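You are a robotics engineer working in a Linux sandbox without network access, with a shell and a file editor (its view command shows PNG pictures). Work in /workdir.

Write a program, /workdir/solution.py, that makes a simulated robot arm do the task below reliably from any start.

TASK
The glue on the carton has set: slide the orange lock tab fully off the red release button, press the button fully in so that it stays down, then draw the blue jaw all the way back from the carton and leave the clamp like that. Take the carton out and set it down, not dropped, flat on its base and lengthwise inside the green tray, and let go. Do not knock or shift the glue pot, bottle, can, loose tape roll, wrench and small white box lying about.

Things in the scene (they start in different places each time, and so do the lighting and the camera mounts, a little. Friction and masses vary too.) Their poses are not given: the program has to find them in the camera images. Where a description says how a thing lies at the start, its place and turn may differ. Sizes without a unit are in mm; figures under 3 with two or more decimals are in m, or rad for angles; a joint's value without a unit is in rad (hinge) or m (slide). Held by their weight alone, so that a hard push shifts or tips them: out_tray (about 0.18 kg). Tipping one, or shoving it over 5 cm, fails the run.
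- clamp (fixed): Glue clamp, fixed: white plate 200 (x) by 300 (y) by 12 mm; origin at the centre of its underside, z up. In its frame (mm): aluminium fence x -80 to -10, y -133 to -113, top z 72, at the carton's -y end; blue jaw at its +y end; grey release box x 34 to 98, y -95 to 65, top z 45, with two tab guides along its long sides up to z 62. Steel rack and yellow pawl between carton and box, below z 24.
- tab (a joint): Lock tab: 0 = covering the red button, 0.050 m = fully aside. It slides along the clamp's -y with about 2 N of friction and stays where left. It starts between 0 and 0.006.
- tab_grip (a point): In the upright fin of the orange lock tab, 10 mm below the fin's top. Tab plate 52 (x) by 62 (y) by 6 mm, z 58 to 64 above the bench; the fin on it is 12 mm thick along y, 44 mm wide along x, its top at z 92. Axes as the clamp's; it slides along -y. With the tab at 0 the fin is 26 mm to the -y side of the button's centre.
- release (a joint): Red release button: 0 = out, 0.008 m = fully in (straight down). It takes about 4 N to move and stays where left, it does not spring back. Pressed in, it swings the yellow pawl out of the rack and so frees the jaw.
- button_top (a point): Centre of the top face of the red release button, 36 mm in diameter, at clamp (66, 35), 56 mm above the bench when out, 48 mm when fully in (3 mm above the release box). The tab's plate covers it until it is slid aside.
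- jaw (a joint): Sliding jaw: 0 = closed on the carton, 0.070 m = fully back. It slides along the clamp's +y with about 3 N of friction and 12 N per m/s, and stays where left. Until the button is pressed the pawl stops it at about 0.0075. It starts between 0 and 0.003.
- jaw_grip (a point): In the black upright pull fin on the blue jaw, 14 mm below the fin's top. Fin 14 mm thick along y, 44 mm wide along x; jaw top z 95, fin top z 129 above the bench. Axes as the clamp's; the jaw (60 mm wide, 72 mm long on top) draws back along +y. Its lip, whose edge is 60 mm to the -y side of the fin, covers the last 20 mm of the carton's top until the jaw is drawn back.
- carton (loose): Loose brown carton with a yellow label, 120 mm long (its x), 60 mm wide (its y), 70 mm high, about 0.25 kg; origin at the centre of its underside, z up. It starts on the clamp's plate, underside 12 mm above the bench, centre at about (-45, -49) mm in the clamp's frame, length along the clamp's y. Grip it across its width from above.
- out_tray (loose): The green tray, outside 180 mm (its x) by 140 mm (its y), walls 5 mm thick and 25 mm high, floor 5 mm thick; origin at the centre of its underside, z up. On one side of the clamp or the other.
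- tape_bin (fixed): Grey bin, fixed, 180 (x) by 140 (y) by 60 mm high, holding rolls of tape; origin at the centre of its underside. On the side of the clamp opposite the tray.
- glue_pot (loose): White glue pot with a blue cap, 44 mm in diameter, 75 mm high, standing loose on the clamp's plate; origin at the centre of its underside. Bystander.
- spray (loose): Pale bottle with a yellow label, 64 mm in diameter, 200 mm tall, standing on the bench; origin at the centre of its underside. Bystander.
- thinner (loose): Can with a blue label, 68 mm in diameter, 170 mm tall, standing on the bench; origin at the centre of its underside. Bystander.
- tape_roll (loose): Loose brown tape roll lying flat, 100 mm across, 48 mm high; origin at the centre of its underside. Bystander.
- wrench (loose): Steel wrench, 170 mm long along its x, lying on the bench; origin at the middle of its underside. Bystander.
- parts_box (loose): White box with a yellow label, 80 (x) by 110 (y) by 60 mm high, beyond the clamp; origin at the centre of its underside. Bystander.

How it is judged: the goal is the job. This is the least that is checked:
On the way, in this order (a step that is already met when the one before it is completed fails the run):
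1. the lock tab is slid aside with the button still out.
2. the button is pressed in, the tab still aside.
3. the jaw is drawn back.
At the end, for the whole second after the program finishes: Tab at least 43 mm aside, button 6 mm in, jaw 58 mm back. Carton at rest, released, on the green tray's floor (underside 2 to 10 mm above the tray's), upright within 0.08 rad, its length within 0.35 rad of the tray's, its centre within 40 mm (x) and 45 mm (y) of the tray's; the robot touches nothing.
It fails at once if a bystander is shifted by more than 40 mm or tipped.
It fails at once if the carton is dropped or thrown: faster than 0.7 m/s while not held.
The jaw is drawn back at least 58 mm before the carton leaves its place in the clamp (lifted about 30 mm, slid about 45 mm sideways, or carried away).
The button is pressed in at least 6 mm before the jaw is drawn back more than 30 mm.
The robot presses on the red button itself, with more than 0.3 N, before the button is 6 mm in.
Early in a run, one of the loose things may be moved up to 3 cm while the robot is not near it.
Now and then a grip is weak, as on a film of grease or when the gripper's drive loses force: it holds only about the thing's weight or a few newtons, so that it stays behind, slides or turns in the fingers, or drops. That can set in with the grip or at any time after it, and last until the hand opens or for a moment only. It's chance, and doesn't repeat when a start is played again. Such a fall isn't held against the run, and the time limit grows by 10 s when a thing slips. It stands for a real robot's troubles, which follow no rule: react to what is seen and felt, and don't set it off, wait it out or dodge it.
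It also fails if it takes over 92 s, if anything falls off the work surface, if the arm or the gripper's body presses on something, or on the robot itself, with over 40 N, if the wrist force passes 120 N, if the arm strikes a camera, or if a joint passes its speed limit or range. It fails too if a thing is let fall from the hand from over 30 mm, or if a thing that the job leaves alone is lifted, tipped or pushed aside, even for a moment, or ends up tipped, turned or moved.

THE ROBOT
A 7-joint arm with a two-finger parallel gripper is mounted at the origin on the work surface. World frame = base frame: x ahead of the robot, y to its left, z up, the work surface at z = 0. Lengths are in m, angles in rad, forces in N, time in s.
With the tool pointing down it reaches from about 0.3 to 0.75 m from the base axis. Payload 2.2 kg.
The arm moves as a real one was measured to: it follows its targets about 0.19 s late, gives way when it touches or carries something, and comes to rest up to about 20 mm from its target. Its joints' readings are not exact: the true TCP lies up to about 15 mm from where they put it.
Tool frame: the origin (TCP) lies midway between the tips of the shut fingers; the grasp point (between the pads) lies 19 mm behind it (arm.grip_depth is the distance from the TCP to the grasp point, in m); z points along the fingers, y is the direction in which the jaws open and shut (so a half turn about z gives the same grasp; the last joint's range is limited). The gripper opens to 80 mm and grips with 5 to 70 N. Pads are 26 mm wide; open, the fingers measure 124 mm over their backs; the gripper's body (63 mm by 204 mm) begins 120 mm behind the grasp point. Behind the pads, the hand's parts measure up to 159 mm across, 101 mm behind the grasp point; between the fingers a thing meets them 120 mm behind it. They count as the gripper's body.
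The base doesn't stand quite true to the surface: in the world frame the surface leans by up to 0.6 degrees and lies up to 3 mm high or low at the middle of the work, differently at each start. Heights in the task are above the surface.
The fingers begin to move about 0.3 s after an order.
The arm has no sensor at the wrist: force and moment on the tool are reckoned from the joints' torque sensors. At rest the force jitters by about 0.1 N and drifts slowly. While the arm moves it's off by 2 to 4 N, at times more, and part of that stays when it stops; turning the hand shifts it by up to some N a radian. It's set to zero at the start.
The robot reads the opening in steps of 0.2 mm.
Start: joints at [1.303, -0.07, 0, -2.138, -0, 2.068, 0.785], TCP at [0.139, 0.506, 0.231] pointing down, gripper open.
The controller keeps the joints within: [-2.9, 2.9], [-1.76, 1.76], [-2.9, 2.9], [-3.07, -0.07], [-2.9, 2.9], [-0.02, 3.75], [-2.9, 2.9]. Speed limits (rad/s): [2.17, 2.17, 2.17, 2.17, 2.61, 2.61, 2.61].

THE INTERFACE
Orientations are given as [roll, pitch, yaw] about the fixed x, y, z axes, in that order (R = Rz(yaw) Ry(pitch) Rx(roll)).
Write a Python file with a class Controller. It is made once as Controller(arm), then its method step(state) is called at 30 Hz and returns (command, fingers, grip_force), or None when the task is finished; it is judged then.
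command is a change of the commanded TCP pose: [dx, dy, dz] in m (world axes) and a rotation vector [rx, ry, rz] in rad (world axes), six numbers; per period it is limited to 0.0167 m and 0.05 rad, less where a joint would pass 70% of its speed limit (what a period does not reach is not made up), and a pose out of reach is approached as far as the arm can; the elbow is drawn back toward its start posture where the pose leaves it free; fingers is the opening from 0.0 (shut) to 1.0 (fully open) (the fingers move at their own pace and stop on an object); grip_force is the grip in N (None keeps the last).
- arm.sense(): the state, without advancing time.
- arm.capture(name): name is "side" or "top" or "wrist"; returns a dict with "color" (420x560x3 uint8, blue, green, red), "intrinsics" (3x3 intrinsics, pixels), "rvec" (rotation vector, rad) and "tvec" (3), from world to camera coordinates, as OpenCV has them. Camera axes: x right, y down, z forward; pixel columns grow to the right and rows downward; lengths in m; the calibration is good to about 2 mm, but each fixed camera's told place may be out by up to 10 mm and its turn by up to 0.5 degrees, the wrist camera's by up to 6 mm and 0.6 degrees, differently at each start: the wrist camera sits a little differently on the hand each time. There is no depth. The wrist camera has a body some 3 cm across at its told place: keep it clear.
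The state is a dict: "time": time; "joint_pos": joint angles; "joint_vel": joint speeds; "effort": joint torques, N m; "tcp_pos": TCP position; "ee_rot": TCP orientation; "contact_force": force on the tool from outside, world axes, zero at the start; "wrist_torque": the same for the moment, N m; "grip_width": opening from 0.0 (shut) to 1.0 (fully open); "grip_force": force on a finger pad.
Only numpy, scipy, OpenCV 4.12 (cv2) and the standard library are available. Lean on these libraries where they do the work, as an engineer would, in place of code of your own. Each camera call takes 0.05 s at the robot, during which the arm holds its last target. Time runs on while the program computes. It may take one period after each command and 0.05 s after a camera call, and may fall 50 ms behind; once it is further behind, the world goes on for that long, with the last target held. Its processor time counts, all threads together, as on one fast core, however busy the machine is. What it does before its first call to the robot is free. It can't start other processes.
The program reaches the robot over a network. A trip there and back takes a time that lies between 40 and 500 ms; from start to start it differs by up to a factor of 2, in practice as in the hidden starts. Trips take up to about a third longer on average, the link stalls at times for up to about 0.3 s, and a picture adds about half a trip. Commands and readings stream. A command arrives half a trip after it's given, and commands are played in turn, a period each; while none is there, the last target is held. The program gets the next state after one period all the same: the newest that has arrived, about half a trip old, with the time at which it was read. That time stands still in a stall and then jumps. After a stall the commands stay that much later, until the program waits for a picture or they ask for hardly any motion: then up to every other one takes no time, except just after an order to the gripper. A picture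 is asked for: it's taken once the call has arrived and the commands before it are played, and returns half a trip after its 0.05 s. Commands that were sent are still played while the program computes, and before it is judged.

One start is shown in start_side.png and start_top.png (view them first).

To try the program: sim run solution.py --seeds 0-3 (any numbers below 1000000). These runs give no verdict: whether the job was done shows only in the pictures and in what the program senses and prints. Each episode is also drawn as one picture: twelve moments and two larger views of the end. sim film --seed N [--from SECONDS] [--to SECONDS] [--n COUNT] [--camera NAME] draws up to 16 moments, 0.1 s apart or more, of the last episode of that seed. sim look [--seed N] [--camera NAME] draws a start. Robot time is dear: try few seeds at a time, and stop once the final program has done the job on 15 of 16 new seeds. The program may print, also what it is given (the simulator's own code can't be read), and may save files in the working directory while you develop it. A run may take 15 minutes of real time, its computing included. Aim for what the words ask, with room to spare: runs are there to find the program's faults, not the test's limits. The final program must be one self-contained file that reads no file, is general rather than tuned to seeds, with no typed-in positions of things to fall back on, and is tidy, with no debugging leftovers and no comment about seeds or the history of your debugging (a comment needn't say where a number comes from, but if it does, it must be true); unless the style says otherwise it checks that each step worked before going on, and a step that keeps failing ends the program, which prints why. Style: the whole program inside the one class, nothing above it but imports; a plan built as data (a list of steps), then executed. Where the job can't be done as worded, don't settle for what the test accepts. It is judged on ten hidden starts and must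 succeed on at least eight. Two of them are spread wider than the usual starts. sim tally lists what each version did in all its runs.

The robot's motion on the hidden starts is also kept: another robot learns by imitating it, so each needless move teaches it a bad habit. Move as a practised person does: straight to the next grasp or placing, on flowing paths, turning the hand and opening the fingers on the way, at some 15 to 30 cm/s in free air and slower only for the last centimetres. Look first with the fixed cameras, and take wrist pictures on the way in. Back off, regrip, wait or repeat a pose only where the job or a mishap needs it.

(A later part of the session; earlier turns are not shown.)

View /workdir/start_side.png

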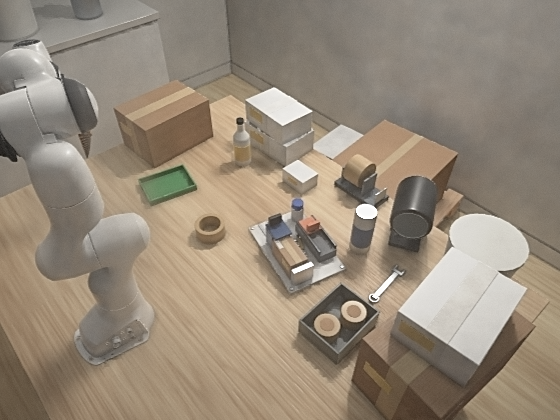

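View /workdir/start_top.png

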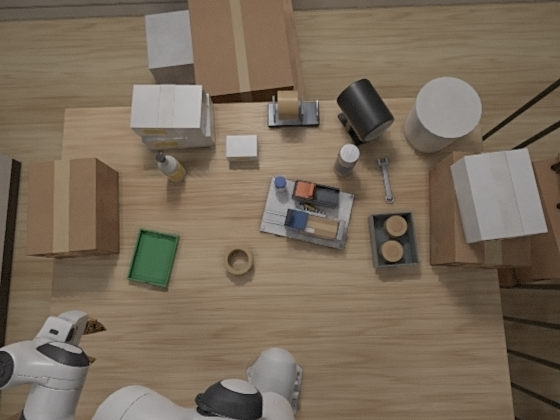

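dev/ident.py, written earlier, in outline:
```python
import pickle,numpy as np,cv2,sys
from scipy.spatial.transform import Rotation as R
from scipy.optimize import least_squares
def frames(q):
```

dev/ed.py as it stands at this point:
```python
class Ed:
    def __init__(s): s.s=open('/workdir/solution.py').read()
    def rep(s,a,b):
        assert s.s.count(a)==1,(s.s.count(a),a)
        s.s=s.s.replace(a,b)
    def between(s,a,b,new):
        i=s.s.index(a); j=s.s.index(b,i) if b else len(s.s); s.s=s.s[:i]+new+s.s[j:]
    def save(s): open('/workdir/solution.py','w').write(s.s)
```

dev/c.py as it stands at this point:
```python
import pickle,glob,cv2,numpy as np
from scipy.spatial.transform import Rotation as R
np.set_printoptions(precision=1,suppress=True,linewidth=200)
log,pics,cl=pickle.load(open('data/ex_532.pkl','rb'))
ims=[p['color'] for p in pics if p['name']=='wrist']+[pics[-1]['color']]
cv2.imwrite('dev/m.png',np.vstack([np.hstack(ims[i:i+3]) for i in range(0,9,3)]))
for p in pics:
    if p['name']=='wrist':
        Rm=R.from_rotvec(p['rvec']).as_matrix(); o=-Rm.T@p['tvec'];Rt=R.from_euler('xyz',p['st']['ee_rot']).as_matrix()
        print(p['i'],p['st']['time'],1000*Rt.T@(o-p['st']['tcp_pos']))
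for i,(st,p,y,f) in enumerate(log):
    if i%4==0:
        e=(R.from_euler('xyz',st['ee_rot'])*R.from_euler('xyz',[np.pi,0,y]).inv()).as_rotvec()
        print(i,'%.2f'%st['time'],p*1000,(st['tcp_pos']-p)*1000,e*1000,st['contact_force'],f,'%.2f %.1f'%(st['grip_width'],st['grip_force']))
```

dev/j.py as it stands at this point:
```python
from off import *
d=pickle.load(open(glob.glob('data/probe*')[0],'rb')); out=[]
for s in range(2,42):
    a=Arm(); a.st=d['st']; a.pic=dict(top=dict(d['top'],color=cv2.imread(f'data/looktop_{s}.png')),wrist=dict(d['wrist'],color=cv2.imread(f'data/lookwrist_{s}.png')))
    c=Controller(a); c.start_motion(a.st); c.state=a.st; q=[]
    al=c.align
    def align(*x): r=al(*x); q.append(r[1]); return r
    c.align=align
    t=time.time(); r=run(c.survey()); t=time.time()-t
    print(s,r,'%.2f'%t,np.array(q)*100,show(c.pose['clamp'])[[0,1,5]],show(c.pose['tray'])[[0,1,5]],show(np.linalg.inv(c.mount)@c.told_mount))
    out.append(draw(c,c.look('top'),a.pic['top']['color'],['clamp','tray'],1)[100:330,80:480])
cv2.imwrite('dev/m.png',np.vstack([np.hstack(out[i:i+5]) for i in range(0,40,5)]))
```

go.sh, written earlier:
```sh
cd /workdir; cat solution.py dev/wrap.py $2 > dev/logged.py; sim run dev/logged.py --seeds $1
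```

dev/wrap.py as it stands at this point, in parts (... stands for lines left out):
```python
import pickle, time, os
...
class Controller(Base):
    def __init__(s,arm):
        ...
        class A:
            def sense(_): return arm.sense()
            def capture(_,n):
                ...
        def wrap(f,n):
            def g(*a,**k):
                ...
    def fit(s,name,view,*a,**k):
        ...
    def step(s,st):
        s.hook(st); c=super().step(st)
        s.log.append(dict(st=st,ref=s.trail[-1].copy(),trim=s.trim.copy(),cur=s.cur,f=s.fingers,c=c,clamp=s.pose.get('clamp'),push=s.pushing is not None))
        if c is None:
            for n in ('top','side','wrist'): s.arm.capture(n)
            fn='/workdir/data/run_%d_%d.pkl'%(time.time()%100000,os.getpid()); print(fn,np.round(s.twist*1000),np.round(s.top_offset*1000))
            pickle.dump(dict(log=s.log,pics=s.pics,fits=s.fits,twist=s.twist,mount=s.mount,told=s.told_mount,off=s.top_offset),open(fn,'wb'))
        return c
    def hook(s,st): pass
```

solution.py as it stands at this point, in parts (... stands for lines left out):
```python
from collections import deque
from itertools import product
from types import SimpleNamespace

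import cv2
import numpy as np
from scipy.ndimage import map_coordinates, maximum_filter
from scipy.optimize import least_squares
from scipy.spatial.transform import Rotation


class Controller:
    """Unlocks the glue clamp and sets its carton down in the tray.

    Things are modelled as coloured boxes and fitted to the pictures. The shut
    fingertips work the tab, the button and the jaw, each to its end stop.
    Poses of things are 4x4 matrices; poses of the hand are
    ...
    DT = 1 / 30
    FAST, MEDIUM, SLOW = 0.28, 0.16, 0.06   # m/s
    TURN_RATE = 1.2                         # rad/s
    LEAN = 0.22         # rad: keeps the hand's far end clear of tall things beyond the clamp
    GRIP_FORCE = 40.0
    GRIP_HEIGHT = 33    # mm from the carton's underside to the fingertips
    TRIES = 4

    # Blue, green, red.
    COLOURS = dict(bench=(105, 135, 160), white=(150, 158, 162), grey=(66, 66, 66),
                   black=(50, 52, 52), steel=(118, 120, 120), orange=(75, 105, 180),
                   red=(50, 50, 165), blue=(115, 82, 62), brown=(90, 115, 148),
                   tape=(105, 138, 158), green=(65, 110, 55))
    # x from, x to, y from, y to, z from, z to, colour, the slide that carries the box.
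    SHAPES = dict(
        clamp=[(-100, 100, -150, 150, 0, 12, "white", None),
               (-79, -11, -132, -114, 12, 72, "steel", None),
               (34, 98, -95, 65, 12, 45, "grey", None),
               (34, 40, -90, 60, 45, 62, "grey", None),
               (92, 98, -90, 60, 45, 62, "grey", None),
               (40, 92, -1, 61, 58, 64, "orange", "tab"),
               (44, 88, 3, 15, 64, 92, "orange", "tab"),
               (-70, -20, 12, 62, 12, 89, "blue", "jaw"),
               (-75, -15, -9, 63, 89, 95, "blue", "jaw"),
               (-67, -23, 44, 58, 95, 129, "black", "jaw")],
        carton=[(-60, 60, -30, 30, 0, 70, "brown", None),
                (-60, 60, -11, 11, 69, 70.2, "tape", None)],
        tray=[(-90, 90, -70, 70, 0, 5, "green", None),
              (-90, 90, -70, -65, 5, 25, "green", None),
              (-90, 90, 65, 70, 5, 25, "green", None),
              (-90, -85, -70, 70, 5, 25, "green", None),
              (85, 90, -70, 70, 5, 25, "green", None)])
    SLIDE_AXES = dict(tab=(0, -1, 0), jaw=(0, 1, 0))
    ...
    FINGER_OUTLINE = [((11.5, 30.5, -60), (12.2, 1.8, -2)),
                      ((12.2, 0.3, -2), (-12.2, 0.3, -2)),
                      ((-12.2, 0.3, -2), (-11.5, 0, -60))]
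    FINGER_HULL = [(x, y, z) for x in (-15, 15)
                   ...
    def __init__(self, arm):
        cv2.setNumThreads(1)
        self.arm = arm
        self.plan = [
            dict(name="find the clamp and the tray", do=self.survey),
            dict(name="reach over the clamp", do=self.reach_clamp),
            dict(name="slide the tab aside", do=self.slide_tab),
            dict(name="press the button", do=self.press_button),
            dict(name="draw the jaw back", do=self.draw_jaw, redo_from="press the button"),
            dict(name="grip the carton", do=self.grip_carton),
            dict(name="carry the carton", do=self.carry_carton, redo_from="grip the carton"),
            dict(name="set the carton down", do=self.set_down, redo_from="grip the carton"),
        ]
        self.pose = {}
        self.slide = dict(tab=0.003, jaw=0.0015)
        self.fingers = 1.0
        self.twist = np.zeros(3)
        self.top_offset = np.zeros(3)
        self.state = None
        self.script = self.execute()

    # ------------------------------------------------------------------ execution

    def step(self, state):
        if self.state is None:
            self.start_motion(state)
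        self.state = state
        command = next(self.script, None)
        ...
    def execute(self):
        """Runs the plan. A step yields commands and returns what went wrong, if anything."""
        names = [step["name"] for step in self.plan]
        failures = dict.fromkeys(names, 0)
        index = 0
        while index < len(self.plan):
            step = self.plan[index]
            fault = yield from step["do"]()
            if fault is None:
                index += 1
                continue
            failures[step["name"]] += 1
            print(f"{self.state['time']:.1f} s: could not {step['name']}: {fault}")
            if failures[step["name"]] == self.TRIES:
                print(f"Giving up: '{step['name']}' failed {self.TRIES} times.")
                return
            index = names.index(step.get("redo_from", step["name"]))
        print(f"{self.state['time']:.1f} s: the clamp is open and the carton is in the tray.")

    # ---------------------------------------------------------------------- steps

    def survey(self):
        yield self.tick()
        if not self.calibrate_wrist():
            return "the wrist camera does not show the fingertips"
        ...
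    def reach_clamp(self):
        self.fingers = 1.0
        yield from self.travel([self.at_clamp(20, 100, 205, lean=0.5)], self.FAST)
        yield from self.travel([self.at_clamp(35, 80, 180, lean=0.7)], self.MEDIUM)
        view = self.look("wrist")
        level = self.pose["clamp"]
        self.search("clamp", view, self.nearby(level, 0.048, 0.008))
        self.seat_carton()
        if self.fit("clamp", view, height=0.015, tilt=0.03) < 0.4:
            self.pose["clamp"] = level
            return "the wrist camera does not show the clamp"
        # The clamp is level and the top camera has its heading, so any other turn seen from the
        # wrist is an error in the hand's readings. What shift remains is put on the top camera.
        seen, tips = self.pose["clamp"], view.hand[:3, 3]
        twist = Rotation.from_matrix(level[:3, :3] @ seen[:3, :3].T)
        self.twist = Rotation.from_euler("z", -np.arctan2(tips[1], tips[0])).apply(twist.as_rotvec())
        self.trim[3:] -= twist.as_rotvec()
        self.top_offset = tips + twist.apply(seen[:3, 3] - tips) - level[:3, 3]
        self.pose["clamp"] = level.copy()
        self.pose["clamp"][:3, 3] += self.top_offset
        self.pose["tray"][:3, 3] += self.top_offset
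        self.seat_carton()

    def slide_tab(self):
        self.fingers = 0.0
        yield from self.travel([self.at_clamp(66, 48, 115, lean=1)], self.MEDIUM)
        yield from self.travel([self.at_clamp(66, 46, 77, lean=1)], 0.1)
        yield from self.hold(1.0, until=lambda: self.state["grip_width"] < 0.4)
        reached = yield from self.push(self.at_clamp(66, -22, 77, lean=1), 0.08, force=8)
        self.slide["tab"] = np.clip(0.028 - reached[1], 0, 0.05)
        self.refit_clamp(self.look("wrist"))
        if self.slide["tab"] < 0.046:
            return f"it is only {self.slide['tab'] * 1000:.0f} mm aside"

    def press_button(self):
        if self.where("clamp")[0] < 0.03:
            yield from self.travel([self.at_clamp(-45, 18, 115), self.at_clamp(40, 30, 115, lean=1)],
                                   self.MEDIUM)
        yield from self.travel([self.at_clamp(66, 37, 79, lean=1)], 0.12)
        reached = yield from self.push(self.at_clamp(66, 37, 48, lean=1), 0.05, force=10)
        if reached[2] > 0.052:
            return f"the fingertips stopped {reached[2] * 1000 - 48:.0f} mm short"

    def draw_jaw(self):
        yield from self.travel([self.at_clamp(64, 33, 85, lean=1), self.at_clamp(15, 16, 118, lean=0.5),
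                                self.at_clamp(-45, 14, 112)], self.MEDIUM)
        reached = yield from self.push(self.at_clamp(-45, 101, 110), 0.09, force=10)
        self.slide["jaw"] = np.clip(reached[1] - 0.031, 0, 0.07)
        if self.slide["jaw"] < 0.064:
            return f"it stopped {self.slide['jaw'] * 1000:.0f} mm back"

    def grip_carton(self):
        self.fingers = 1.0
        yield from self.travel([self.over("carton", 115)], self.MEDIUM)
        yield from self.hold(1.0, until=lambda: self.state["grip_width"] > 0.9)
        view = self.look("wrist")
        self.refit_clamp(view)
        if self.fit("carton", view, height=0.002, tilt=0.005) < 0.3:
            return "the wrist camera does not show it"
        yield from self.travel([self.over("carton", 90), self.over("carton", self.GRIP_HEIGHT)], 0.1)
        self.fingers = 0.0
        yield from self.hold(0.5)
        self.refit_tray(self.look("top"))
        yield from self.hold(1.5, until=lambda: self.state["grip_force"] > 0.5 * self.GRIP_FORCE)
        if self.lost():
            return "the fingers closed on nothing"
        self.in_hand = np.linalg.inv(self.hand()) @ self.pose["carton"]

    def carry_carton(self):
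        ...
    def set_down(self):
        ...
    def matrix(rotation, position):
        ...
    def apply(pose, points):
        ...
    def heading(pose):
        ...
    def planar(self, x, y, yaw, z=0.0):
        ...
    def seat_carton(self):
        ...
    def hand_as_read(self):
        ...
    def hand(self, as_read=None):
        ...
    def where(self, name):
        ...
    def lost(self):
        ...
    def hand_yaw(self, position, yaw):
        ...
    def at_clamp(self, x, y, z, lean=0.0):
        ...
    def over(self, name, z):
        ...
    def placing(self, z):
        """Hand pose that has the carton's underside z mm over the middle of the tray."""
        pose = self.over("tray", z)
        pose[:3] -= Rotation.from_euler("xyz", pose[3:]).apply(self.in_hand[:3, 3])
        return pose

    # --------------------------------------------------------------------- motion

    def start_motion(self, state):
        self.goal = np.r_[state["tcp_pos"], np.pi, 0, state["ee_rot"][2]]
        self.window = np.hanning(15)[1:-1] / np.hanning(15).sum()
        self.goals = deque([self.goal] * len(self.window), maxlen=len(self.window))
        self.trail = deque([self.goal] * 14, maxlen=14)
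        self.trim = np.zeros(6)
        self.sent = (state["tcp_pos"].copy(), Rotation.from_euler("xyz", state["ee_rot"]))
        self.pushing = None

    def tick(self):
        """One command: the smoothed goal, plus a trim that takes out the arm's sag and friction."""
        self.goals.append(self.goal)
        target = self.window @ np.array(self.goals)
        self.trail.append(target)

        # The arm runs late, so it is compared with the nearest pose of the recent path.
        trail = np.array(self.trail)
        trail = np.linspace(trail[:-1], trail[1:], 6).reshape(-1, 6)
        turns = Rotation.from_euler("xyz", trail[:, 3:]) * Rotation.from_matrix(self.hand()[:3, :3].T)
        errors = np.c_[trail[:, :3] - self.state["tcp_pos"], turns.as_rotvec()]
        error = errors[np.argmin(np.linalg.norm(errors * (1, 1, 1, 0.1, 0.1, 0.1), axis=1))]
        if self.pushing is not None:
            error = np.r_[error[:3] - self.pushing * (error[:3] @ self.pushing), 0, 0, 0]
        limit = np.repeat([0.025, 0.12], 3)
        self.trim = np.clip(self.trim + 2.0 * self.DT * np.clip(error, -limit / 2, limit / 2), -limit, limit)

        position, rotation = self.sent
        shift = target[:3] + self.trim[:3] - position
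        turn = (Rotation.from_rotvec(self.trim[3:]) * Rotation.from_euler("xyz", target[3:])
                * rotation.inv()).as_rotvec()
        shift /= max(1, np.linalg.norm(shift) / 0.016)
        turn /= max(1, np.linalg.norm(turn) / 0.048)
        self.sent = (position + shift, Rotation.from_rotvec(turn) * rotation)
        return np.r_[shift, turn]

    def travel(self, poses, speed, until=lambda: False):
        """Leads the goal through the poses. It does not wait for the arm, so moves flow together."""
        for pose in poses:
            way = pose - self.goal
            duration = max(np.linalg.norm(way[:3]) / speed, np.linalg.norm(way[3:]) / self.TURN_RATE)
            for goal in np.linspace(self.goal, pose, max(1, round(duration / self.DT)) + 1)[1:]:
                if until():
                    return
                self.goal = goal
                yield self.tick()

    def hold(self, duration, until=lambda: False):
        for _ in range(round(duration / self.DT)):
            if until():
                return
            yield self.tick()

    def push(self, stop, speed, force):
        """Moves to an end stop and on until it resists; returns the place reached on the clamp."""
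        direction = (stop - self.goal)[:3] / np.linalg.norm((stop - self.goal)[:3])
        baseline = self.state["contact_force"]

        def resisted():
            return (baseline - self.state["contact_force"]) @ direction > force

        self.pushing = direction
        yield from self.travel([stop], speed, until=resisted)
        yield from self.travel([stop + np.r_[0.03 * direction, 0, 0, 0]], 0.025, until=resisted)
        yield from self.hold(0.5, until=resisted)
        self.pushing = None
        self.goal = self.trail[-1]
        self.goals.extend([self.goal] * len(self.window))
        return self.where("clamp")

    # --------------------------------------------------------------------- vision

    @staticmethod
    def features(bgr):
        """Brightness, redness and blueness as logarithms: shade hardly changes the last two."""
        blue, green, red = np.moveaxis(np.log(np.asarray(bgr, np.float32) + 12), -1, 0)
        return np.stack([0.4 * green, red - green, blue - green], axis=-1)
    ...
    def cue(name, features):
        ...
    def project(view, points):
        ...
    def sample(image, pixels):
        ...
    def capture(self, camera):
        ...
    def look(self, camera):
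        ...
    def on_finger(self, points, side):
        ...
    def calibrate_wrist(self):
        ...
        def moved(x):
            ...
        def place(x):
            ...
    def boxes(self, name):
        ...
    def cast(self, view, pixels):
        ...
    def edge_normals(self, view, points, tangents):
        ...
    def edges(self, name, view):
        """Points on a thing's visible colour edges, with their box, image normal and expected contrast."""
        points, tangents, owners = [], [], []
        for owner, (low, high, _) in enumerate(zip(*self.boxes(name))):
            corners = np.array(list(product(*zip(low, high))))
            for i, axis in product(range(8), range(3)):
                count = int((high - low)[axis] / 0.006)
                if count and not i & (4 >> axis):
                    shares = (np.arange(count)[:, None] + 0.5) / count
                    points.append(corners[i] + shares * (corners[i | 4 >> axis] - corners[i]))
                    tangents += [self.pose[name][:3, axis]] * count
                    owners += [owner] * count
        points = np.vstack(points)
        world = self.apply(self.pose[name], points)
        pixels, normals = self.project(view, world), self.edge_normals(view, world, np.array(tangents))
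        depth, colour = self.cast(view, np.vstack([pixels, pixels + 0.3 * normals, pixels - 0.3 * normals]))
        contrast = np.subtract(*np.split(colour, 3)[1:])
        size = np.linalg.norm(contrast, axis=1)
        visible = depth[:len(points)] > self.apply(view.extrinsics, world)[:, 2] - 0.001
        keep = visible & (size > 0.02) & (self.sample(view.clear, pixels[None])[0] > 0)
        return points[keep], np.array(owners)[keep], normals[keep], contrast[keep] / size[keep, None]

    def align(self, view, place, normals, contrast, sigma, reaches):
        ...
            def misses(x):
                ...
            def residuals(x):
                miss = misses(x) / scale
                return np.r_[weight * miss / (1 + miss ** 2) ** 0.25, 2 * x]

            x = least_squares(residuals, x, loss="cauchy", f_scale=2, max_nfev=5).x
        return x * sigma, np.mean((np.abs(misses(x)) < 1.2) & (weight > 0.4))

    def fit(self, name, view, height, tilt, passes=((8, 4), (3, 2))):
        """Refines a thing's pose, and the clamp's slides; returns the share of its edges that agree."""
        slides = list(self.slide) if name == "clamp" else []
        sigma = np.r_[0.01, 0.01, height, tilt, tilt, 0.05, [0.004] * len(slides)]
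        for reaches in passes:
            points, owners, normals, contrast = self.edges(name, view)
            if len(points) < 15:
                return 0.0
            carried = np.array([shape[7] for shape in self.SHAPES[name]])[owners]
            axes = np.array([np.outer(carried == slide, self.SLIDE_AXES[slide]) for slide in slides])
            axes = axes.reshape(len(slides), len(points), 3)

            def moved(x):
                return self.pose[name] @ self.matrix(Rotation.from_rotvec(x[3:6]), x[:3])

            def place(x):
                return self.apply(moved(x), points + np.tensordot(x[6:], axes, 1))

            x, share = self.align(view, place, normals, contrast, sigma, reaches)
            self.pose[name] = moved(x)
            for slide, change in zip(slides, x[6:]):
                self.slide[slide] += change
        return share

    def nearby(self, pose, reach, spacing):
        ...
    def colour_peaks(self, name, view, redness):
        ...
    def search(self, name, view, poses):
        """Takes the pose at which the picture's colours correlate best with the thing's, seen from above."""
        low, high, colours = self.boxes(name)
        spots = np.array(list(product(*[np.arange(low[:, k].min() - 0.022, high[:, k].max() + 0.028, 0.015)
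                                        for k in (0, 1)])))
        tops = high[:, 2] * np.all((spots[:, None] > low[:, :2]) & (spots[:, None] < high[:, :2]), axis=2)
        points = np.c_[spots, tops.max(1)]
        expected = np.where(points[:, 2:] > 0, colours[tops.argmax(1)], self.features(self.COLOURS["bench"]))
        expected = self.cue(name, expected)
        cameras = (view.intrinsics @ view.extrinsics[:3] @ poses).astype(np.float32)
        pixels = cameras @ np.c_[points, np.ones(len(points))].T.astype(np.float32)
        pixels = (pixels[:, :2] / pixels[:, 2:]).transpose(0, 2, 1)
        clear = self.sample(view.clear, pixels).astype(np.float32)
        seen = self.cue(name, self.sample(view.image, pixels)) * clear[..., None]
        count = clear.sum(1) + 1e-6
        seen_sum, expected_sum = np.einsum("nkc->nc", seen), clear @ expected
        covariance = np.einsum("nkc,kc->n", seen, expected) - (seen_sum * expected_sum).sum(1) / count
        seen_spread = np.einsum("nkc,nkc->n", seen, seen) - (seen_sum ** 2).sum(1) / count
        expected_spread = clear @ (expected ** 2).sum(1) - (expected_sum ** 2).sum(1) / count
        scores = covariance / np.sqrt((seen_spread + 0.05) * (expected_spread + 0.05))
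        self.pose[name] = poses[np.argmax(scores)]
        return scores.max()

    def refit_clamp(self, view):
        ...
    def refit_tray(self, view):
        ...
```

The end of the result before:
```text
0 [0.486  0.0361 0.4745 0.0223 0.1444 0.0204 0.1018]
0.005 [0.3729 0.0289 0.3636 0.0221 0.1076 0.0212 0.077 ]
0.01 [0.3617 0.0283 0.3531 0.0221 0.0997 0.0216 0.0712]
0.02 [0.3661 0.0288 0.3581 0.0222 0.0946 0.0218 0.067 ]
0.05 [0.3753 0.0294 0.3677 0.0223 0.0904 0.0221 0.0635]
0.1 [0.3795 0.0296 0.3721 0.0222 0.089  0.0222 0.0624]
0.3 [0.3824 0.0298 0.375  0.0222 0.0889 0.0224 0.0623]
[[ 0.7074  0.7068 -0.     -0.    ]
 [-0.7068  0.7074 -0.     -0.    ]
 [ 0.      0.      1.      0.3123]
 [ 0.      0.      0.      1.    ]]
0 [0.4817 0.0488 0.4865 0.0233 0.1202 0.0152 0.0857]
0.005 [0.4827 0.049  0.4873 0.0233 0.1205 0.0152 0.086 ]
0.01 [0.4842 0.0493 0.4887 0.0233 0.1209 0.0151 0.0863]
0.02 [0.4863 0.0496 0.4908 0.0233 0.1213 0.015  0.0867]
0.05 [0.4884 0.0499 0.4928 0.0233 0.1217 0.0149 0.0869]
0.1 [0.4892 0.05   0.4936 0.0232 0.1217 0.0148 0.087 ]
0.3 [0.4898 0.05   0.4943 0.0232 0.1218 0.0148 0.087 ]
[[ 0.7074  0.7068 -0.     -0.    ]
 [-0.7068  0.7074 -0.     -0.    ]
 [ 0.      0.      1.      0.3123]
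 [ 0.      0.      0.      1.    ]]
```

```bash
cd /workdir/dev; python3 - <<'E'
import ident as I,numpy as np
I.G=.05
t,Q,M,F,_=I.load('../data/run_20277_7645.pkl')
for i in range(0,len(t)-10,25): print('%.1f'%t[i],Q[i],M[i+10])
E
```

```text
0.0 [ 1.303  -0.0694  0.     -2.1406 -0.      2.0713  0.785 ] [ 1.303  -0.0673  0.     -2.1376  0.      2.068   0.785 ]
1.2 [ 1.1626 -0.286  -0.173  -2.384  -0.0872  2.125   0.5076] [ 1.1428 -0.2409 -0.163  -2.3374 -0.0757  2.0924  0.5056]
2.0 [ 0.9738 -0.3077 -0.4729 -2.42   -0.2213  2.2156  0.0836] [ 0.8627 -0.3136 -0.3733 -2.4335 -0.1677  2.2061  0.0534]
2.9 [ 0.7905  0.0613 -0.6556 -2.1378 -0.0569  2.3323 -0.4186] [ 0.5995  0.058  -0.468  -2.1365 -0.0637  2.3225 -0.399 ]
4.0 [ 0.5443  0.2189 -0.5011 -2.2833  0.0451  2.7261 -0.5827] [ 0.4131  0.2004 -0.3751 -2.2798 -0.045   2.6973 -0.5079]
4.8 [ 0.345   0.2264 -0.3824 -2.3186  0.0572  2.7836 -0.6768] [ 0.2556  0.2396 -0.2907 -2.2915 -0.0148  2.7538 -0.6066]
5.6 [ 0.2932  0.1866 -0.3917 -2.363   0.0695  2.7935 -0.7534] [ 0.1453  0.213  -0.2285 -2.3248 -0.0094  2.7756 -0.6664]
6.7 [ 0.36    0.182  -0.4247 -2.3507  0.0236  2.7654 -0.6571] [ 0.1094  0.1997 -0.1848 -2.3328 -0.0618  2.7819 -0.6103]
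7.5 [ 0.3971  0.2591 -0.3802 -2.2927  0.0111  2.7719 -0.5476] [ 0.1526  0.222  -0.146  -2.3152 -0.1172  2.763  -0.4729]
8.3 [ 0.3108  0.3503 -0.2829 -2.2295  0.003   2.8033 -0.5247] [ 0.1469  0.28   -0.1368 -2.2788 -0.1246  2.7646 -0.458 ]
9.2 [ 0.3359  0.1734 -0.3202 -2.2656 -0.0241  2.6468 -0.5253] [ 0.117   0.2068 -0.105  -2.2371 -0.1137  2.6556 -0.4567]
10.0 [ 0.5806 -0.0149 -0.5076 -2.4006 -0.0515  2.4316 -0.4614] [ 0.099   0.012  -0.0411 -2.3897 -0.0517  2.4543 -0.4903]
10.8 [ 0.7256  0.0148 -0.5186 -2.3567 -0.037   2.4099 -0.3383] [ 0.1613  0.011   0.0244 -2.3785 -0.0517  2.4412 -0.3628]
11.7 [ 0.7305  0.0813 -0.4982 -2.2926  0.0084  2.4038 -0.3442] [ 0.1668  0.031   0.0249 -2.3428 -0.0597  2.395  -0.3467]
12.5 [ 0.6451  0.0098 -0.5599 -2.3668 -0.0056  2.4217 -0.4877] [ 0.1257  0.0419 -0.0405 -2.3318 -0.0293  2.3919 -0.4649]
13.5 [ 0.6481 -0.0801 -0.7409 -2.4725 -0.1059  2.4612 -0.6047] [ 0.0179 -0.062  -0.1061 -2.463  -0.027   2.4343 -0.6474]
14.4 [ 0.5415  0.1211 -0.6495 -2.4728  0.0746  2.6059 -0.7659] [-0.016   0.0866 -0.1031 -2.4808 -0.0352  2.5896 -0.671 ]
15.4 [ 0.5389 -0.0697 -0.6569 -2.408  -0.1134  2.3837 -0.6367] [-0.0343 -0.0216 -0.0825 -2.406  -0.0404  2.4092 -0.6711]
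16.2 [ 0.7151 -0.2664 -0.5582 -2.4021 -0.2268  2.1787  0.0161] [ 0.0202 -0.1891  0.1256 -2.3932 -0.0288  2.2199 -0.1379]
17.3 [ 0.9073 -0.0558 -0.3357 -2.3036 -0.058   2.2652  0.9208] [ 0.207  -0.0907  0.3512 -2.3433  0.0012  2.2653  0.8585]
18.1 [ 0.9733  0.258  -0.3079 -2.193   0.086   2.4698  1.0727] [ 0.3804  0.2465  0.2847 -2.2186 -0.1328  2.4605  1.2057]
18.9 [ 0.9995  0.3247 -0.3099 -2.1943  0.121   2.5365  1.0801] [ 0.4805  0.2899  0.1985 -2.2039 -0.1389  2.5026  1.237 ]
19.8 [ 1.0311  0.2499 -0.3412 -2.2285  0.0843  2.5036  1.1305] [ 0.5365  0.281   0.1482 -2.2055 -0.1282  2.5228  1.2657]
```

```bash
cd /workdir/dev; sed -i 's/@(q0-q)/@(qm-q)/' ident.py; cat > id2.py <<'E'
import ident as I,numpy as np,sys
from scipy.ndimage import gaussian_filter1d as gf
I.G=1
for f in sys.argv[1:]:
    t,Q,M,F,_=I.load(f)
    tt=t.copy(); tt[:-1]=np.maximum(t[:-1],t[1:]-1/30)
    for j in range(7):
        best=None
        for trip in (.07,.1,.13,.17):
            g=np.arange(t[0],t[-1],1/30); qc=np.interp(g,tt+trip,Q[:,j]); qm=np.interp(g,t,M[:,j]); v=gf(np.gradient(qm)*30,1); a=gf(np.gradient(v)*30,1)
            ok=(np.abs(v)>.02)&(np.interp(g,t,np.linalg.norm(F,axis=1))<4.5)
            A=np.c_[v,a,np.sign(v),np.ones(len(v))][ok]; y=(qc-qm)[ok]; x=np.linalg.lstsq(A,y,rcond=None)[0]; r=np.std(A@x-y)
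            if best is None or r<best[0]: best=(r,trip,x,ok.sum())
        print(j+1,'rms %.4f trip %.2f'%best[:2],best[2],best[3])
    print()
E
python3 id2.py ../data/run_20277_7645.pkl ../data/ex_532.pkl ../data/ex_590.pkl
```

```text
1 rms 0.0072 trip 0.17 [0.1517 0.0109 0.0036 0.001 ] 307
2 rms 0.0101 trip 0.17 [ 0.2043  0.0234  0.0158 -0.0086] 302
3 rms 0.0060 trip 0.17 [ 0.1603  0.0141 -0.0002  0.0002] 283
4 rms 0.0131 trip 0.17 [ 0.2168  0.0236  0.0153 -0.0014] 247
5 rms 0.0056 trip 0.17 [0.1644 0.0131 0.0136 0.0019] 199
6 rms 0.0092 trip 0.17 [0.1389 0.0118 0.025  0.0016] 271
7 rms 0.0076 trip 0.17 [0.1385 0.0099 0.0275 0.0058] 296

1 rms 0.0048 trip 0.17 [ 0.152   0.0112  0.0015 -0.0008] 315
2 rms 0.0047 trip 0.17 [ 0.2008  0.025   0.0227 -0.0053] 181
3 rms 0.0039 trip 0.17 [0.1299 0.0117 0.0015 0.0012] 320
4 rms 0.0053 trip 0.17 [ 0.2091  0.0193  0.0262 -0.0019] 192
5 rms 0.0024 trip 0.17 [0.1358 0.0124 0.0174 0.0085] 85
6 rms 0.0071 trip 0.07 [0.0657 0.0222 0.0175 0.0175] 39
7 rms 0.0072 trip 0.17 [0.1525 0.0076 0.0209 0.0059] 187

1 rms 0.0049 trip 0.17 [0.1286 0.0076 0.0026 0.0008] 306
2 rms 0.0049 trip 0.17 [ 0.1938  0.017   0.0185 -0.0083] 202
3 rms 0.0043 trip 0.13 [ 0.1463  0.0175 -0.0011  0.0033] 251
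4 rms 0.0067 trip 0.17 [ 0.1891  0.0085  0.0274 -0.0033] 202
5 rms 0.0035 trip 0.13 [0.1564 0.0123 0.0147 0.0111] 134
6 rms 0.0057 trip 0.07 [ 0.0726  0.0238  0.0454 -0.0086] 125
7 rms 0.0055 trip 0.17 [0.128  0.0042 0.0192 0.0049] 217
```

```bash
cd /workdir/dev; python3 - <<'E'
from ed import Ed
e=Ed()
e.rep('''    # Blue, green, red.''','''    # The arm's links (a, d, alpha; modified Denavit-Hartenberg), how far each joint stays behind
    # its target through friction (rad), and how much later than the others it follows (s).
    LINKS = [(0, 0.333, 0), (0, 0, -90), (0, 0.316, 90), (0.0825, 0, 90),
             (-0.0825, 0.384, -90), (0, 0, 90), (0.088, 0, 90)]
    FRICTION = np.array([0.002, 0.016, 0.001, 0.02, 0.012, 0.018, 0.02])
    LATENESS = np.array([0, 0.055, 0, 0.06, 0, 0, 0])

    # Blue, green, red.''')
e.between('    def start_motion','    def travel','''    def start_motion(self, state):
        self.window = np.hanning(15)[1:-1] / np.hanning(15).sum()
        self.rest_at(np.r_[state["tcp_pos"], np.pi, 0, state["ee_rot"][2]])
        self.trim = np.zeros(6)
        self.trimming = True
        self.drag = np.zeros(7)
        self.sent = (state["tcp_pos"].copy(), Rotation.from_euler("xyz", state["ee_rot"]))

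    def rest_at(self, pose):
        self.goal = pose
        self.goals = deque([pose] * len(self.window), maxlen=len(self.window))
        self.trail = deque([pose] * 14, maxlen=14)

    def jacobian(self):
        frame, columns = np.eye(4), []
        for (a, d, alpha), angle in zip(self.LINKS, self.state["joint_pos"]):
            turn = Rotation.from_euler("XZ", (np.radians(alpha), angle))
            frame = frame @ self.matrix(turn, turn.apply((0, 0, d)) + (a, 0, 0))
            columns.append(np.r_[np.cross(frame[:3, 2], self.state["tcp_pos"] - frame[:3, 3]), frame[:3, 2]])
        return np.transpose(columns)

    def lead(self):
        """How far the command must run ahead of the path to overcome the joints' friction and lag."""
        old, new = self.trail[-2], self.trail[-1]
        turn = Rotation.from_euler("xyz", new[3:]) * Rotation.from_euler("xyz", old[3:]).inv()
        jacobian = self.jacobian()
        steps = np.linalg.pinv(jacobian, rcond=0.02) @ np.r_[new[:3] - old[:3], turn.as_rotvec()]
        self.drag = np.clip(self.drag + np.clip(steps / 0.003, -0.35, 0.35), -1, 1)
        return jacobian @ (self.FRICTION * self.drag + self.LATENESS * steps / self.DT)

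    def path_error(self):
        """The way from the hand to the nearest pose of its recent path, which it follows late."""
        trail = np.array(self.trail)
        trail = np.linspace(trail[:-1], trail[1:], 6).reshape(-1, 6)
        turns = Rotation.from_euler("xyz", trail[:, 3:]) * Rotation.from_matrix(self.hand()[:3, :3].T)
        errors = np.c_[trail[:, :3] - self.state["tcp_pos"], turns.as_rotvec()]
        return errors[np.argmin(np.linalg.norm(errors * (1, 1, 1, 0.1, 0.1, 0.1), axis=1))]

    def tick(self):
        """One command: the smoothed goal, its lead, and a trim that takes out the error that is left."""
        self.goals.append(self.goal)
        target = self.window @ np.array(self.goals)
        self.trail.append(target)
        if self.trimming:
            limit = np.repeat([0.025, 0.12], 3)
            error = np.clip(self.path_error(), -limit / 4, limit / 4)
            self.trim = np.clip(self.trim + self.TRIM_RATE * self.DT * error, -limit, limit)
        offset = self.trim + self.lead()

        position, rotation = self.sent
        shift = target[:3] + offset[:3] - position
        turn = (Rotation.from_rotvec(offset[3:]) * Rotation.from_euler("xyz", target[3:])
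                * rotation.inv()).as_rotvec()
        shift /= max(1, np.linalg.norm(shift) / 0.016)
        turn /= max(1, np.linalg.norm(turn) / 0.048)
        self.sent = (position + shift, Rotation.from_rotvec(turn) * rotation)
        return np.r_[shift, turn]

''')
e.rep('''    LEAN =''','''    TRIM_RATE = 1.5                         # 1/s
    LEAN =''')
e.between('    def push','    # ------------------------------------------------------------------','''    def push(self, stop, speed, force):
        """Moves to an end stop and on until it resists, then eases off where the hand has come to."""
        direction = (stop - self.goal)[:3] / np.linalg.norm((stop - self.goal)[:3])
        baseline = self.state["contact_force"]

        def resisted():
            load = (baseline - self.state["contact_force"]) @ direction
            beyond = (self.trail[-1] - stop)[:3] @ direction > 0
            self.trimming = load < 3 and not beyond
            stalled = abs(self.jacobian()[:3] @ self.state["joint_vel"] @ direction) < 0.012
            return load > (force if stalled else 2 * force)

        for depth, pace in ((0.015, speed), (0.04, 0.04)):
            yield from self.travel([stop + np.r_[depth * direction, 0, 0, 0]], pace, until=resisted)
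        yield from self.hold(0.5, until=resisted)
        self.trimming = True
        self.rest_at(np.r_[self.state["tcp_pos"], self.trail[-1][3:]])

''')
# vision
e.rep('''        spots = np.array(list(product(*[np.arange(low[:, k].min() - 0.022, high[:, k].max() + 0.028, 0.015)
                                        for k in (0, 1)])))
''','''        spots = qmc.scale(self.scatter, low[:, :2].min(0) - 0.025, high[:, :2].max(0) + 0.025)
''')
e.rep('import Rotation\n','import Rotation\nfrom scipy.stats import qmc\n')
e.rep('''        self.fingers = 1.0
        self.twist''','''        self.scatter = qmc.Halton(2, scramble=False).random(450)
        self.fingers = 1.0
        self.twist''')
e.rep('passes=((8, 4), (3, 2))','passes=((12, 6), (4, 2))')
e.rep('contrast = np.subtract(*np.split(colour, 3)[1:])','contrast = np.subtract(*np.split(self.cue(name, colour), 3)[1:])')
e.rep('''            x, share = self.align(view, place, normals, contrast, sigma, reaches)''','''            x, share = self.align(view, place, normals, contrast, sigma, np.multiply(reaches, zoom))''')
e.rep('''        for reaches in passes:
''','''        zoom = np.clip(0.4 / (view.extrinsics @ self.pose[name])[2, 3], 0.5, 1)
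        for reaches in passes:
''')
e.rep('''        reached = yield from self.push(self.at_clamp(66, -22, 77, lean=1), 0.08, force=8)
''','''        yield from self.push(self.at_clamp(66, -22, 77, lean=1), 0.09, force=6)
        reached = self.where("clamp")
''')
e.rep('''        reached = yield from self.push(self.at_clamp(66, 37, 48, lean=1), 0.05, force=10)
''','''        yield from self.push(self.at_clamp(66, 37, 48, lean=1), 0.06, force=9)
        reached = self.where("clamp")
''')
e.rep('''        reached = yield from self.push(self.at_clamp(-45, 101, 110), 0.09, force=10)
''','''        yield from self.push(self.at_clamp(-45, 101, 110), 0.1, force=8)
        reached = self.where("clamp")
''')
e.save()
E
sed -i 's/push=s.pushing is not None/push=not s.trimming/' wrap.py
cat > armsim.py <<'E'
# offline arm model (identified from the logs) driven along a free-space version of the job's path
import sys; sys.path.insert(0,'/workdir')
import numpy as np, ident as I
from solution import Controller
from scipy.spatial.transform import Rotation as R
tool=np.eye(4); tool[:3,:3]=R.from_euler('z',-np.pi/4).as_matrix(); tool[2,3]=.3123
def fk(q):
    F=I.frames(q); T=F[-1]@tool; return T,np.array([np.r_[np.cross(f[:3,2],T[:3,3]-f[:3,3]),f[:3,2]] for f in F]).T
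def sim(ff,ki,fs,cl):
    q=np.array([1.303,-.07,0,-2.138,0,2.068,.785]); qc=q.copy(); v=np.zeros(7)
    d=np.array([.15,.2,.15,.205,.15,.14,.14]); a=np.array([.011,.022,.013,.02,.012,.012,.009]); b=fs*np.array([.003,.019,.001,.024,.015,.022,.023]); off=np.array([0,-.007,0,-.002,.005,0,.005])
    def st(): T,_=fk(q); return dict(tcp_pos=T[:3,3],ee_rot=R.from_matrix(T[:3,:3]).as_euler('xyz'),joint_pos=q.copy())
    c=Controller(None); c.FRICTION=c.FRICTION*ff; c.LATENESS=c.LATENESS*(ff>0); c.TRIM_RATE=ki; c.state=st(); c.start_motion(c.state); c.pose['clamp']=c.planar(*cl); A=c.at_clamp
    def path():
        yield from c.travel([A(20,100,205,.5)],.28); yield from c.travel([A(66,48,115,1)],.16); yield from c.travel([A(66,46,77,1),A(66,-22,77,1)],.09); yield from c.hold(.6)
        yield from c.travel([A(66,37,79,1)],.12); yield from c.travel([A(66,37,48,1)],.06); yield from c.hold(.6)
        yield from c.travel([A(64,33,85,1),A(15,16,118,.5),A(-45,14,112)],.16); yield from c.travel([A(-45,101,110)],.1); yield from c.hold(.6)
        yield from c.travel([A(-45,-49,127)],.16); yield from c.travel([A(-45,-49,45)],.1); yield from c.hold(.8); yield from c.travel([A(-45,-49,180)],.16); yield from c.hold(.6)
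    T,_=fk(q); p=T[:3,3].copy(); r=R.from_matrix(T[:3,:3]); S=[c.state]*5; E=[]
    for cmd in path():
        p+=cmd[:3]; r=R.from_rotvec(cmd[3:])*r
        for k in range(2):
            T,J=fk(qc); Jp=np.linalg.pinv(J); qc=qc+Jp@np.r_[p-T[:3,3],(r*R.from_matrix(T[:3,:3]).inv()).as_rotvec()]+.02*(np.eye(7)-Jp@J)@(-qc*[0,0,1,0,0,0,0])
        for k in range(8):
            h=1/240; w=v+h*(qc-off-q-d*v)/a; v=np.sign(w)*np.maximum(np.abs(w)-h*b/a,0); q=q+h*v
        S.append(st()); c.state=S[-5]; E.append(np.linalg.norm(c.path_error()[:3]))
    return np.array(E[90:])*1000
for ff,ki in ((0,2),(1,0.5),(1,1),(1,1.5),(1,2.5),(1.15,1.5),(.8,1.5)):
    print(ff,ki,[ '%.1f/%.1f'%(np.sqrt((E**2).mean()),E.max()) for fs in (.7,1,1.3) for E in [np.r_[sim(ff,ki,fs,(.53,-.03,-.23)),sim(ff,ki,fs,(.62,.05,.5))]]])
E
OMP_NUM_THREADS=1 python3 armsim.py; cd ..;  OMP_NUM_THREADS=1 python3 dev/j.py | cut -c1-60
```

```text
0 2 ['9.6/28.4', '11.8/30.8', '13.7/37.5']
1 0.5 ['3.5/12.9', '4.1/16.9', '6.8/21.0']
1 1 ['3.6/9.8', '4.2/14.1', '7.2/20.0']
1 1.5 ['4.0/9.2', '4.4/12.1', '7.7/24.1']
1 2.5 ['5.9/17.4', '4.5/11.2', '7.8/20.0']
1.15 1.5 ['5.7/14.2', '3.5/9.9', '6.5/20.4']
0.8 1.5 ['3.0/8.6', '6.0/19.4', '9.1/27.9']
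2 None 0.38 [ 96.9  71.8  87.4  81.4 100. ] [ 584.5 -116.4 -
3 None 0.33 [ 95.8  72.7  91.4  75.1 100. ] [ 559.3  -53.9 -
4 None 0.34 [ 97.9  76.6  90.8  71.9 100. ] [603.2 -48.  202
5 None 0.31 [ 97.9  73.1  92.2  70.4 100. ] [579.6 126.9 -64
6 None 0.27 [ 96.9  82.8  91.2  98.5 100. ] [ 559.2   37.7 -
7 None 0.36 [ 97.9  80.7  91.9  64.5 100. ] [ 515.5   77.8 -
8 None 0.24 [ 95.8  74.4  88.   68.6 100. ] [569.2  40.1 247
9 None 0.28 [ 99.   71.5  90.6  69.1 100. ] [ 627.7  -74.6 -
10 None 0.34 [ 99.   74.   87.5  64.4 100. ] [594.1  75.8 21
11 None 0.42 [ 96.9  74.4  92.5  81.9 100. ] [ 585.6  -69.1 
12 None 0.38 [ 94.8  70.6  91.1  75.4 100. ] [652.6  98.9 11
13 None 0.41 [ 97.9  77.5  85.5  78.4 100. ] [561.4  21.2 -5
14 None 0.34 [ 91.7  86.   95.2  98.5 100. ] [ 515.2  -72.7 
15 None 0.24 [ 86.5  80.5  89.   79.  100. ] [ 540.9  -50.8 
16 None 0.22 [ 93.8  72.7  92.1  90.7 100. ] [641.   43.9 13
17 None 0.25 [ 95.8  81.2  91.   93.8 100. ] [627.8   1.  -6
18 None 0.24 [ 99.   78.   93.6  72.4 100. ] [ 522.4   54.1 
19 None 0.24 [ 96.9  80.3  90.3  81.7 100. ] [ 535.8  -13.2 
20 None 0.32 [ 94.8  75.1  90.8  83.1 100. ] [ 540.8 -105.9 
21 None 0.34 [ 91.7  86.6  95.4  75.8 100. ] [ 490.8   44.9 
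22 None 0.35 [ 96.9  84.   92.   79.  100. ] [625.9   3.9 56
23 None 0.39 [ 93.8  78.4  90.4  67.4 100. ] [ 529.    -1.6 
24 None 0.36 [ 96.9  78.6  87.7  86.  100. ] [489.5  53.3 42
25 None 0.34 [ 91.7  80.   91.1  88.4 100. ] [ 637.    53.2 
26 None 0.35 [ 99.   74.6  88.6  74.4 100. ] [604.4  -7.8 54
27 None 0.30 [95.8 80.5 95.  63.3 99.4] [ 543.4 -120.  -704.
28 None 0.26 [ 85.4  75.5  88.4  70.7 100. ] [497.6  30.1  6
29 None 0.29 [ 97.9  82.8  90.1  78.8 100. ] [ 583.2   59.5 
30 None 0.18 [ 92.7  86.   94.4  92.1 100. ] [ 527.3  -68.1 
31 None 0.24 [95.8 81.1 96.5 71.2 99.6] [ 510.8   14.2 -236.
32 None 0.28 [ 96.9  81.7  86.5  92.  100. ] [549.7 118.7  8
33 None 0.33 [ 86.5  77.9  90.4  86.4 100. ] [ 666.5  -25.2 
34 None 0.31 [ 89.6  83.1  90.1  84.4 100. ] [ 496.2  -50.9 
35 None 0.32 [ 96.9  81.1  89.2  96.1 100. ] [498.5 -54.7  1
36 None 0.29 [ 95.8  86.1  91.6  77.4 100. ] [ 533.3  -20.2 
37 None 0.31 [100.   74.4  86.8  79.3 100. ] [ 533.5 -107.1 
38 None 0.27 [ 93.8  81.   91.6  88.4 100. ] [671.2 -13.1 47
39 None 0.22 [ 96.9  70.   90.2  79.3 100. ] [647.5 -45.2 -7
40 None 0.33 [ 96.9  79.8  90.7  78.5 100. ] [ 511.6 -109.8 
41 None 0.29 [ 95.8  84.6  90.1  87.6 100. ] [596.6  -7.4 48
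```

```bash
cd /workdir/dev; python3 - <<'E'
from ed import Ed
e=Ed()
e.rep('[0.002, 0.016, 0.001, 0.02, 0.012, 0.018, 0.02]','[0.002, 0.018, 0.001, 0.022, 0.013, 0.02, 0.021]')
e.rep('''            dict(name="grip the carton", do=self.grip_carton),
            dict(name="carry the carton", do=self.carry_carton, redo_from="grip the carton"),
            dict(name="set the carton down", do=self.set_down, redo_from="grip the carton"),''','''            dict(name="find the carton again", do=self.find_carton, after_mishap=True),
            dict(name="grip the carton", do=self.grip_carton, redo_from="find the carton again"),
            dict(name="carry the carton", do=self.carry_carton, redo_from="find the carton again"),
            dict(name="set the carton down", do=self.set_down, redo_from="find the carton again"),''')
e.rep('''        index = 0
''','''        index, fault = 0, None
''')
e.rep('''            fault = yield from step["do"]()
''','''            if fault or not step.get("after_mishap"):
                fault = yield from step["do"]()
''')
e.rep('''    def grip_carton''','''    def find_carton(self):
        self.fingers = 1.0
        yield from self.travel([np.r_[self.state["tcp_pos"][:2], 0.22, self.goal[3:]]], self.MEDIUM)
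        yield from self.hold(1.2)
        self.look("wrist"), self.look("top"), self.look("side")
        return "not written"

    def grip_carton''')
e.rep('TRIES = 4','TRIES = 2')
e.save()
E
cd ..; bash dev/go.sh 2,4,5,6 2>&1 | tee dev/out.txt
```

```text
seed 2: ran (19.56 s, 0.12 s of it while the program computed)
  peaks (forces smoothed over 0.04 s; joint_speed as a share of its limit): {'wrist_N': 24.48, 'joint_speed': 0.49}
  printed:
       fit clamp top 0.88 cpu 0.10 [ 590.4 -115.1   -0. ] [  -0.3   -0.2 -808.7] d [-1.5  1.6 -0. ]
       fit tray top 1.00 cpu 0.06 [526.3 283.   -0.6] [  -0.1   -0.  -206.1] d [-1.7 -1.  -0.6]
    0.0 done find the clamp and the tray None {'tab': 4.7, 'jaw': 1.4}
       fit clamp wrist 0.90 cpu 0.06 [ 593.  -128.6    4.3] [   3.5  -30.4 -771.9] d [ 2.6 -5.4  4.4]
    3.6 done reach over the clamp None {'tab': 1.5, 'jaw': 3.3}
       fit clamp wrist 0.71 cpu 0.07 [ 585.5 -119.8    5.8] [   0.9   -7.4 -801.4] d [0.5 3.  1.8]
    5.9 done slide the tab aside None {'tab': 49.8, 'jaw': 4.2}
    7.3 done press the button None {'tab': 49.8, 'jaw': 4.2}
    9.8 done draw the jaw back None {'tab': 49.8, 'jaw': 70.0}
       fit clamp wrist 0.82 cpu 0.09 [ 585.9 -122.4    4.1] [   8.8   -3.3 -809.5] d [ 0.4 -2.6 -1.7]
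       fit carton wrist 0.86 cpu 0.04 [ 516.3 -120.9   16.3] [ -1.4  -0.6 773.5] d [-2.2  3.2  0.2]
       fit tray top 1.00 cpu 0.07 [537.7 288.9 -13.3] [  -0.4   -0.  -204.6] d [ -1.2   1.6 -16.8]
    12.6 done grip the carton None {'tab': 49.5, 'jaw': 71.7}
       fit tray wrist 0.99 cpu 0.06 [536.9 292.7  -5.1] [  -1.3    2.3 -206.8] d [-0.8 -8.2  8.2]
    14.8 done carry the carton None {'tab': 49.5, 'jaw': 71.7}
       fit tray wrist 0.37 cpu 0.04 [545.9 338.4  -3.1] [  -1.3    2.6 -210.1] d [-15.    3.7   2. ]
       fit carton wrist 0.93 cpu 0.04 [530.8 290.6  15.3] [ -29.3   26.3 -222.7] d [6.  0.2 2.1]
    17.8 done set the carton down None {'tab': 49.5, 'jaw': 71.7}
    17.8 s: the clamp is open and the carton is in the tray.
    /workdir/data/run_20851_8802.pkl [ 17.  25. -37.] [-5. -8.  4.]
seed 4: ran (18.65 s, 0.21 s of it while the program computed)
  peaks (forces smoothed over 0.04 s; joint_speed as a share of its limit): {'wrist_N': 34.71, 'joint_speed': 0.37}
  printed:
       fit clamp top 0.90 cpu 0.12 [596.1 -22.5  -0.5] [ -0.1   0.3 293.3] d [ 1.1  2.5 -0.5]
       fit tray top 1.00 cpu 0.07 [361.4 263.8  -0.5] [-0.1  0.  -7.2] d [ 1.4  3.8 -0.5]
    0.0 done find the clamp and the tray None {'tab': 1.4, 'jaw': 2.1}
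       fit clamp wrist 0.82 cpu 0.06 [622.9 -29.2  10.1] [-32.3  -5.4 337.5] d [ 2.8  1.2 10.6]
    3.1 done reach over the clamp None {'tab': 5.1, 'jaw': 3.4}
       fit clamp wrist 0.65 cpu 0.10 [613.6 -26.5   7.4] [  3.3 -28.1 301. ] d [-0.  -0.5  2.3]
    6.1 done slide the tab aside None {'tab': 49.5, 'jaw': 4.5}
    7.3 done press the button None {'tab': 49.5, 'jaw': 4.5}
    9.8 done draw the jaw back None {'tab': 49.5, 'jaw': 70.0}
       fit clamp wrist 0.88 cpu 0.05 [614.7 -26.3   8.6] [  5.4 -16.5 296.5] d [1.  0.2 1.2]
       fit carton wrist 0.79 cpu 0.06 [584.3 -87.2  19.9] [  -3.     2.2 1875.6] d [-0.4 -1.3  2.7]
       fit tray top 1.00 cpu 0.08 [399.6 253.2  -7.5] [ -0.3  -0.2 -15.6] d [  2.7   4.9 -12.6]
    12.4 done grip the carton None {'tab': 49.8, 'jaw': 71.8}
    13.0 done carry the carton it slipped out of the fingers {'tab': 49.8, 'jaw': 71.8}
    13.0 s: could not carry the carton: it slipped out of the fingers
    14.9 done find the carton again not written {'tab': 49.8, 'jaw': 71.8}
    14.9 s: could not find the carton again: not written
    16.6 done find the carton again not written {'tab': 49.8, 'jaw': 71.8}
    16.6 s: could not find the carton again: not written
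    Giving up: 'find the carton again' failed 2 times.
    /workdir/data/run_20845_8801.pkl [ 31.   9. -44.] [17. -3.  6.]
seed 5: ran (18.98 s, 0.21 s of it while the program computed)
  peaks (forces smoothed over 0.04 s; joint_speed as a share of its limit): {'wrist_N': 35.01, 'joint_speed': 0.24}
  printed:
       fit clamp top 0.92 cpu 0.08 [567.7 129.2  -0. ] [  0.   -0.2 -72.1] d [-3.3  1.4 -0. ]
       fit tray top 1.00 cpu 0.06 [ 454.4 -404.4   -0.5] [   -0.1     0.  -2946. ] d [ 2.4 -2.4 -0.5]
    0.0 done find the clamp and the tray None {'tab': 8.5, 'jaw': -1.1}
       fit clamp wrist 0.87 cpu 0.09 [585.3 127.1   6.4] [-11.  -33.  -37.6] d [1.6 5.9 6.5]
    2.8 done reach over the clamp None {'tab': 7.8, 'jaw': 0.1}
       fit clamp wrist 0.76 cpu 0.10 [574.7 128.7   9. ] [ -2.9  -9.8 -61.6] d [ 0.4 -0.4  4.8]
    5.4 done slide the tab aside None {'tab': 49.1, 'jaw': 2.1}
    6.8 done press the button None {'tab': 49.1, 'jaw': 2.1}
    9.3 done draw the jaw back None {'tab': 49.1, 'jaw': 70.0}
       fit clamp wrist 0.86 cpu 0.09 [575.8 128.4   6. ] [ 14.7  -0.4 -67.4] d [ 1.1 -0.3 -3. ]
       fit carton wrist 0.87 cpu 0.07 [523.5  81.9  18.2] [  -0.3   -1.5 1487.5] d [-2.4 -1.6  2. ]
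       fit tray top 1.00 cpu 0.06 [ 433.6 -397.1   -8.3] [   -0.4    -0.1 -2951.3] d [  2.5  -4.6 -12.1]
    12.1 done grip the carton None {'tab': 49.4, 'jaw': 72.0}
    12.8 done carry the carton it slipped out of the fingers {'tab': 49.4, 'jaw': 72.0}
    12.8 s: could not carry the carton: it slipped out of the fingers
    14.8 done find the carton again not written {'tab': 49.4, 'jaw': 72.0}
    14.8 s: could not find the carton again: not written
    16.6 done find the carton again not written {'tab': 49.4, 'jaw': 72.0}
    16.6 s: could not find the carton again: not written
    Giving up: 'find the carton again' failed 2 times.
    /workdir/data/run_20852_8806.pkl [ 25.  24. -34.] [ 7. -0.  4.]
seed 6: ran (19.25 s, 0.18 s of it while the program computed)
  peaks (forces smoothed over 0.04 s; joint_speed as a share of its limit): {'wrist_N': 36.0, 'joint_speed': 0.24}
  printed:
       fit clamp top 0.92 cpu 0.12 [556.7  34.7   0.1] [   0.1    0.2 -193.2] d [-0.8 -0.8  0.1]
       fit tray top 1.00 cpu 0.08 [ 429.  -266.1   -0.2] [  0.    0.  183.4] d [ 1.  -0.1 -0.2]
    0.0 done find the clamp and the tray None {'tab': 9.3, 'jaw': 2.3}
       fit clamp wrist 0.80 cpu 0.11 [575.4  32.3   8.4] [ -21.5  -14.4 -168.9] d [2.7 5.6 8.3]
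    3.1 done reach over the clamp None {'tab': 8.2, 'jaw': 0.6}
       fit clamp wrist 0.64 cpu 0.06 [568.9  35.7   6. ] [   1.3   -4.7 -185.3] d [-1.4 -1.4  0.7]
    5.6 done slide the tab aside None {'tab': 50.6, 'jaw': 1.4}
    6.9 done press the button None {'tab': 50.6, 'jaw': 1.4}
    9.4 done draw the jaw back None {'tab': 50.6, 'jaw': 70.0}
       fit clamp wrist 0.87 cpu 0.08 [569.4  36.    8.7] [   9.4   -9.6 -191.4] d [0.5 0.4 2.7]
       fit carton wrist 0.82 cpu 0.06 [520.4  -5.8  18.4] [  -3.3   -0.3 1371.8] d [ 3.7 -3.4  1.1]
       fit tray top 1.00 cpu 0.09 [ 466.9 -265.9    4.3] [  0.    0.  174.1] d [ 0.4 -2.1 -0.7]
    12.1 done grip the carton None {'tab': 49.8, 'jaw': 71.6}
    12.9 done carry the carton it slipped out of the fingers {'tab': 49.8, 'jaw': 71.6}
    12.9 s: could not carry the carton: it slipped out of the fingers
    14.9 done find the carton again not written {'tab': 49.8, 'jaw': 71.6}
    14.9 s: could not find the carton again: not written
    16.8 done find the carton again not written {'tab': 49.8, 'jaw': 71.6}
    16.8 s: could not find the carton again: not written
    Giving up: 'find the carton again' failed 2 times.
    /workdir/data/run_20852_8804.pkl [ 26.   4. -24.] [14.  2.  5.]
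seed 2 drawn, picture: /workdir/pics/film_9_2.png
seed 4 drawn, picture: /workdir/pics/film_9_4.png
seed 5 drawn, picture: /workdir/pics/film_9_5.png
seed 6 drawn, picture: /workdir/pics/film_9_6.png
4 run
```

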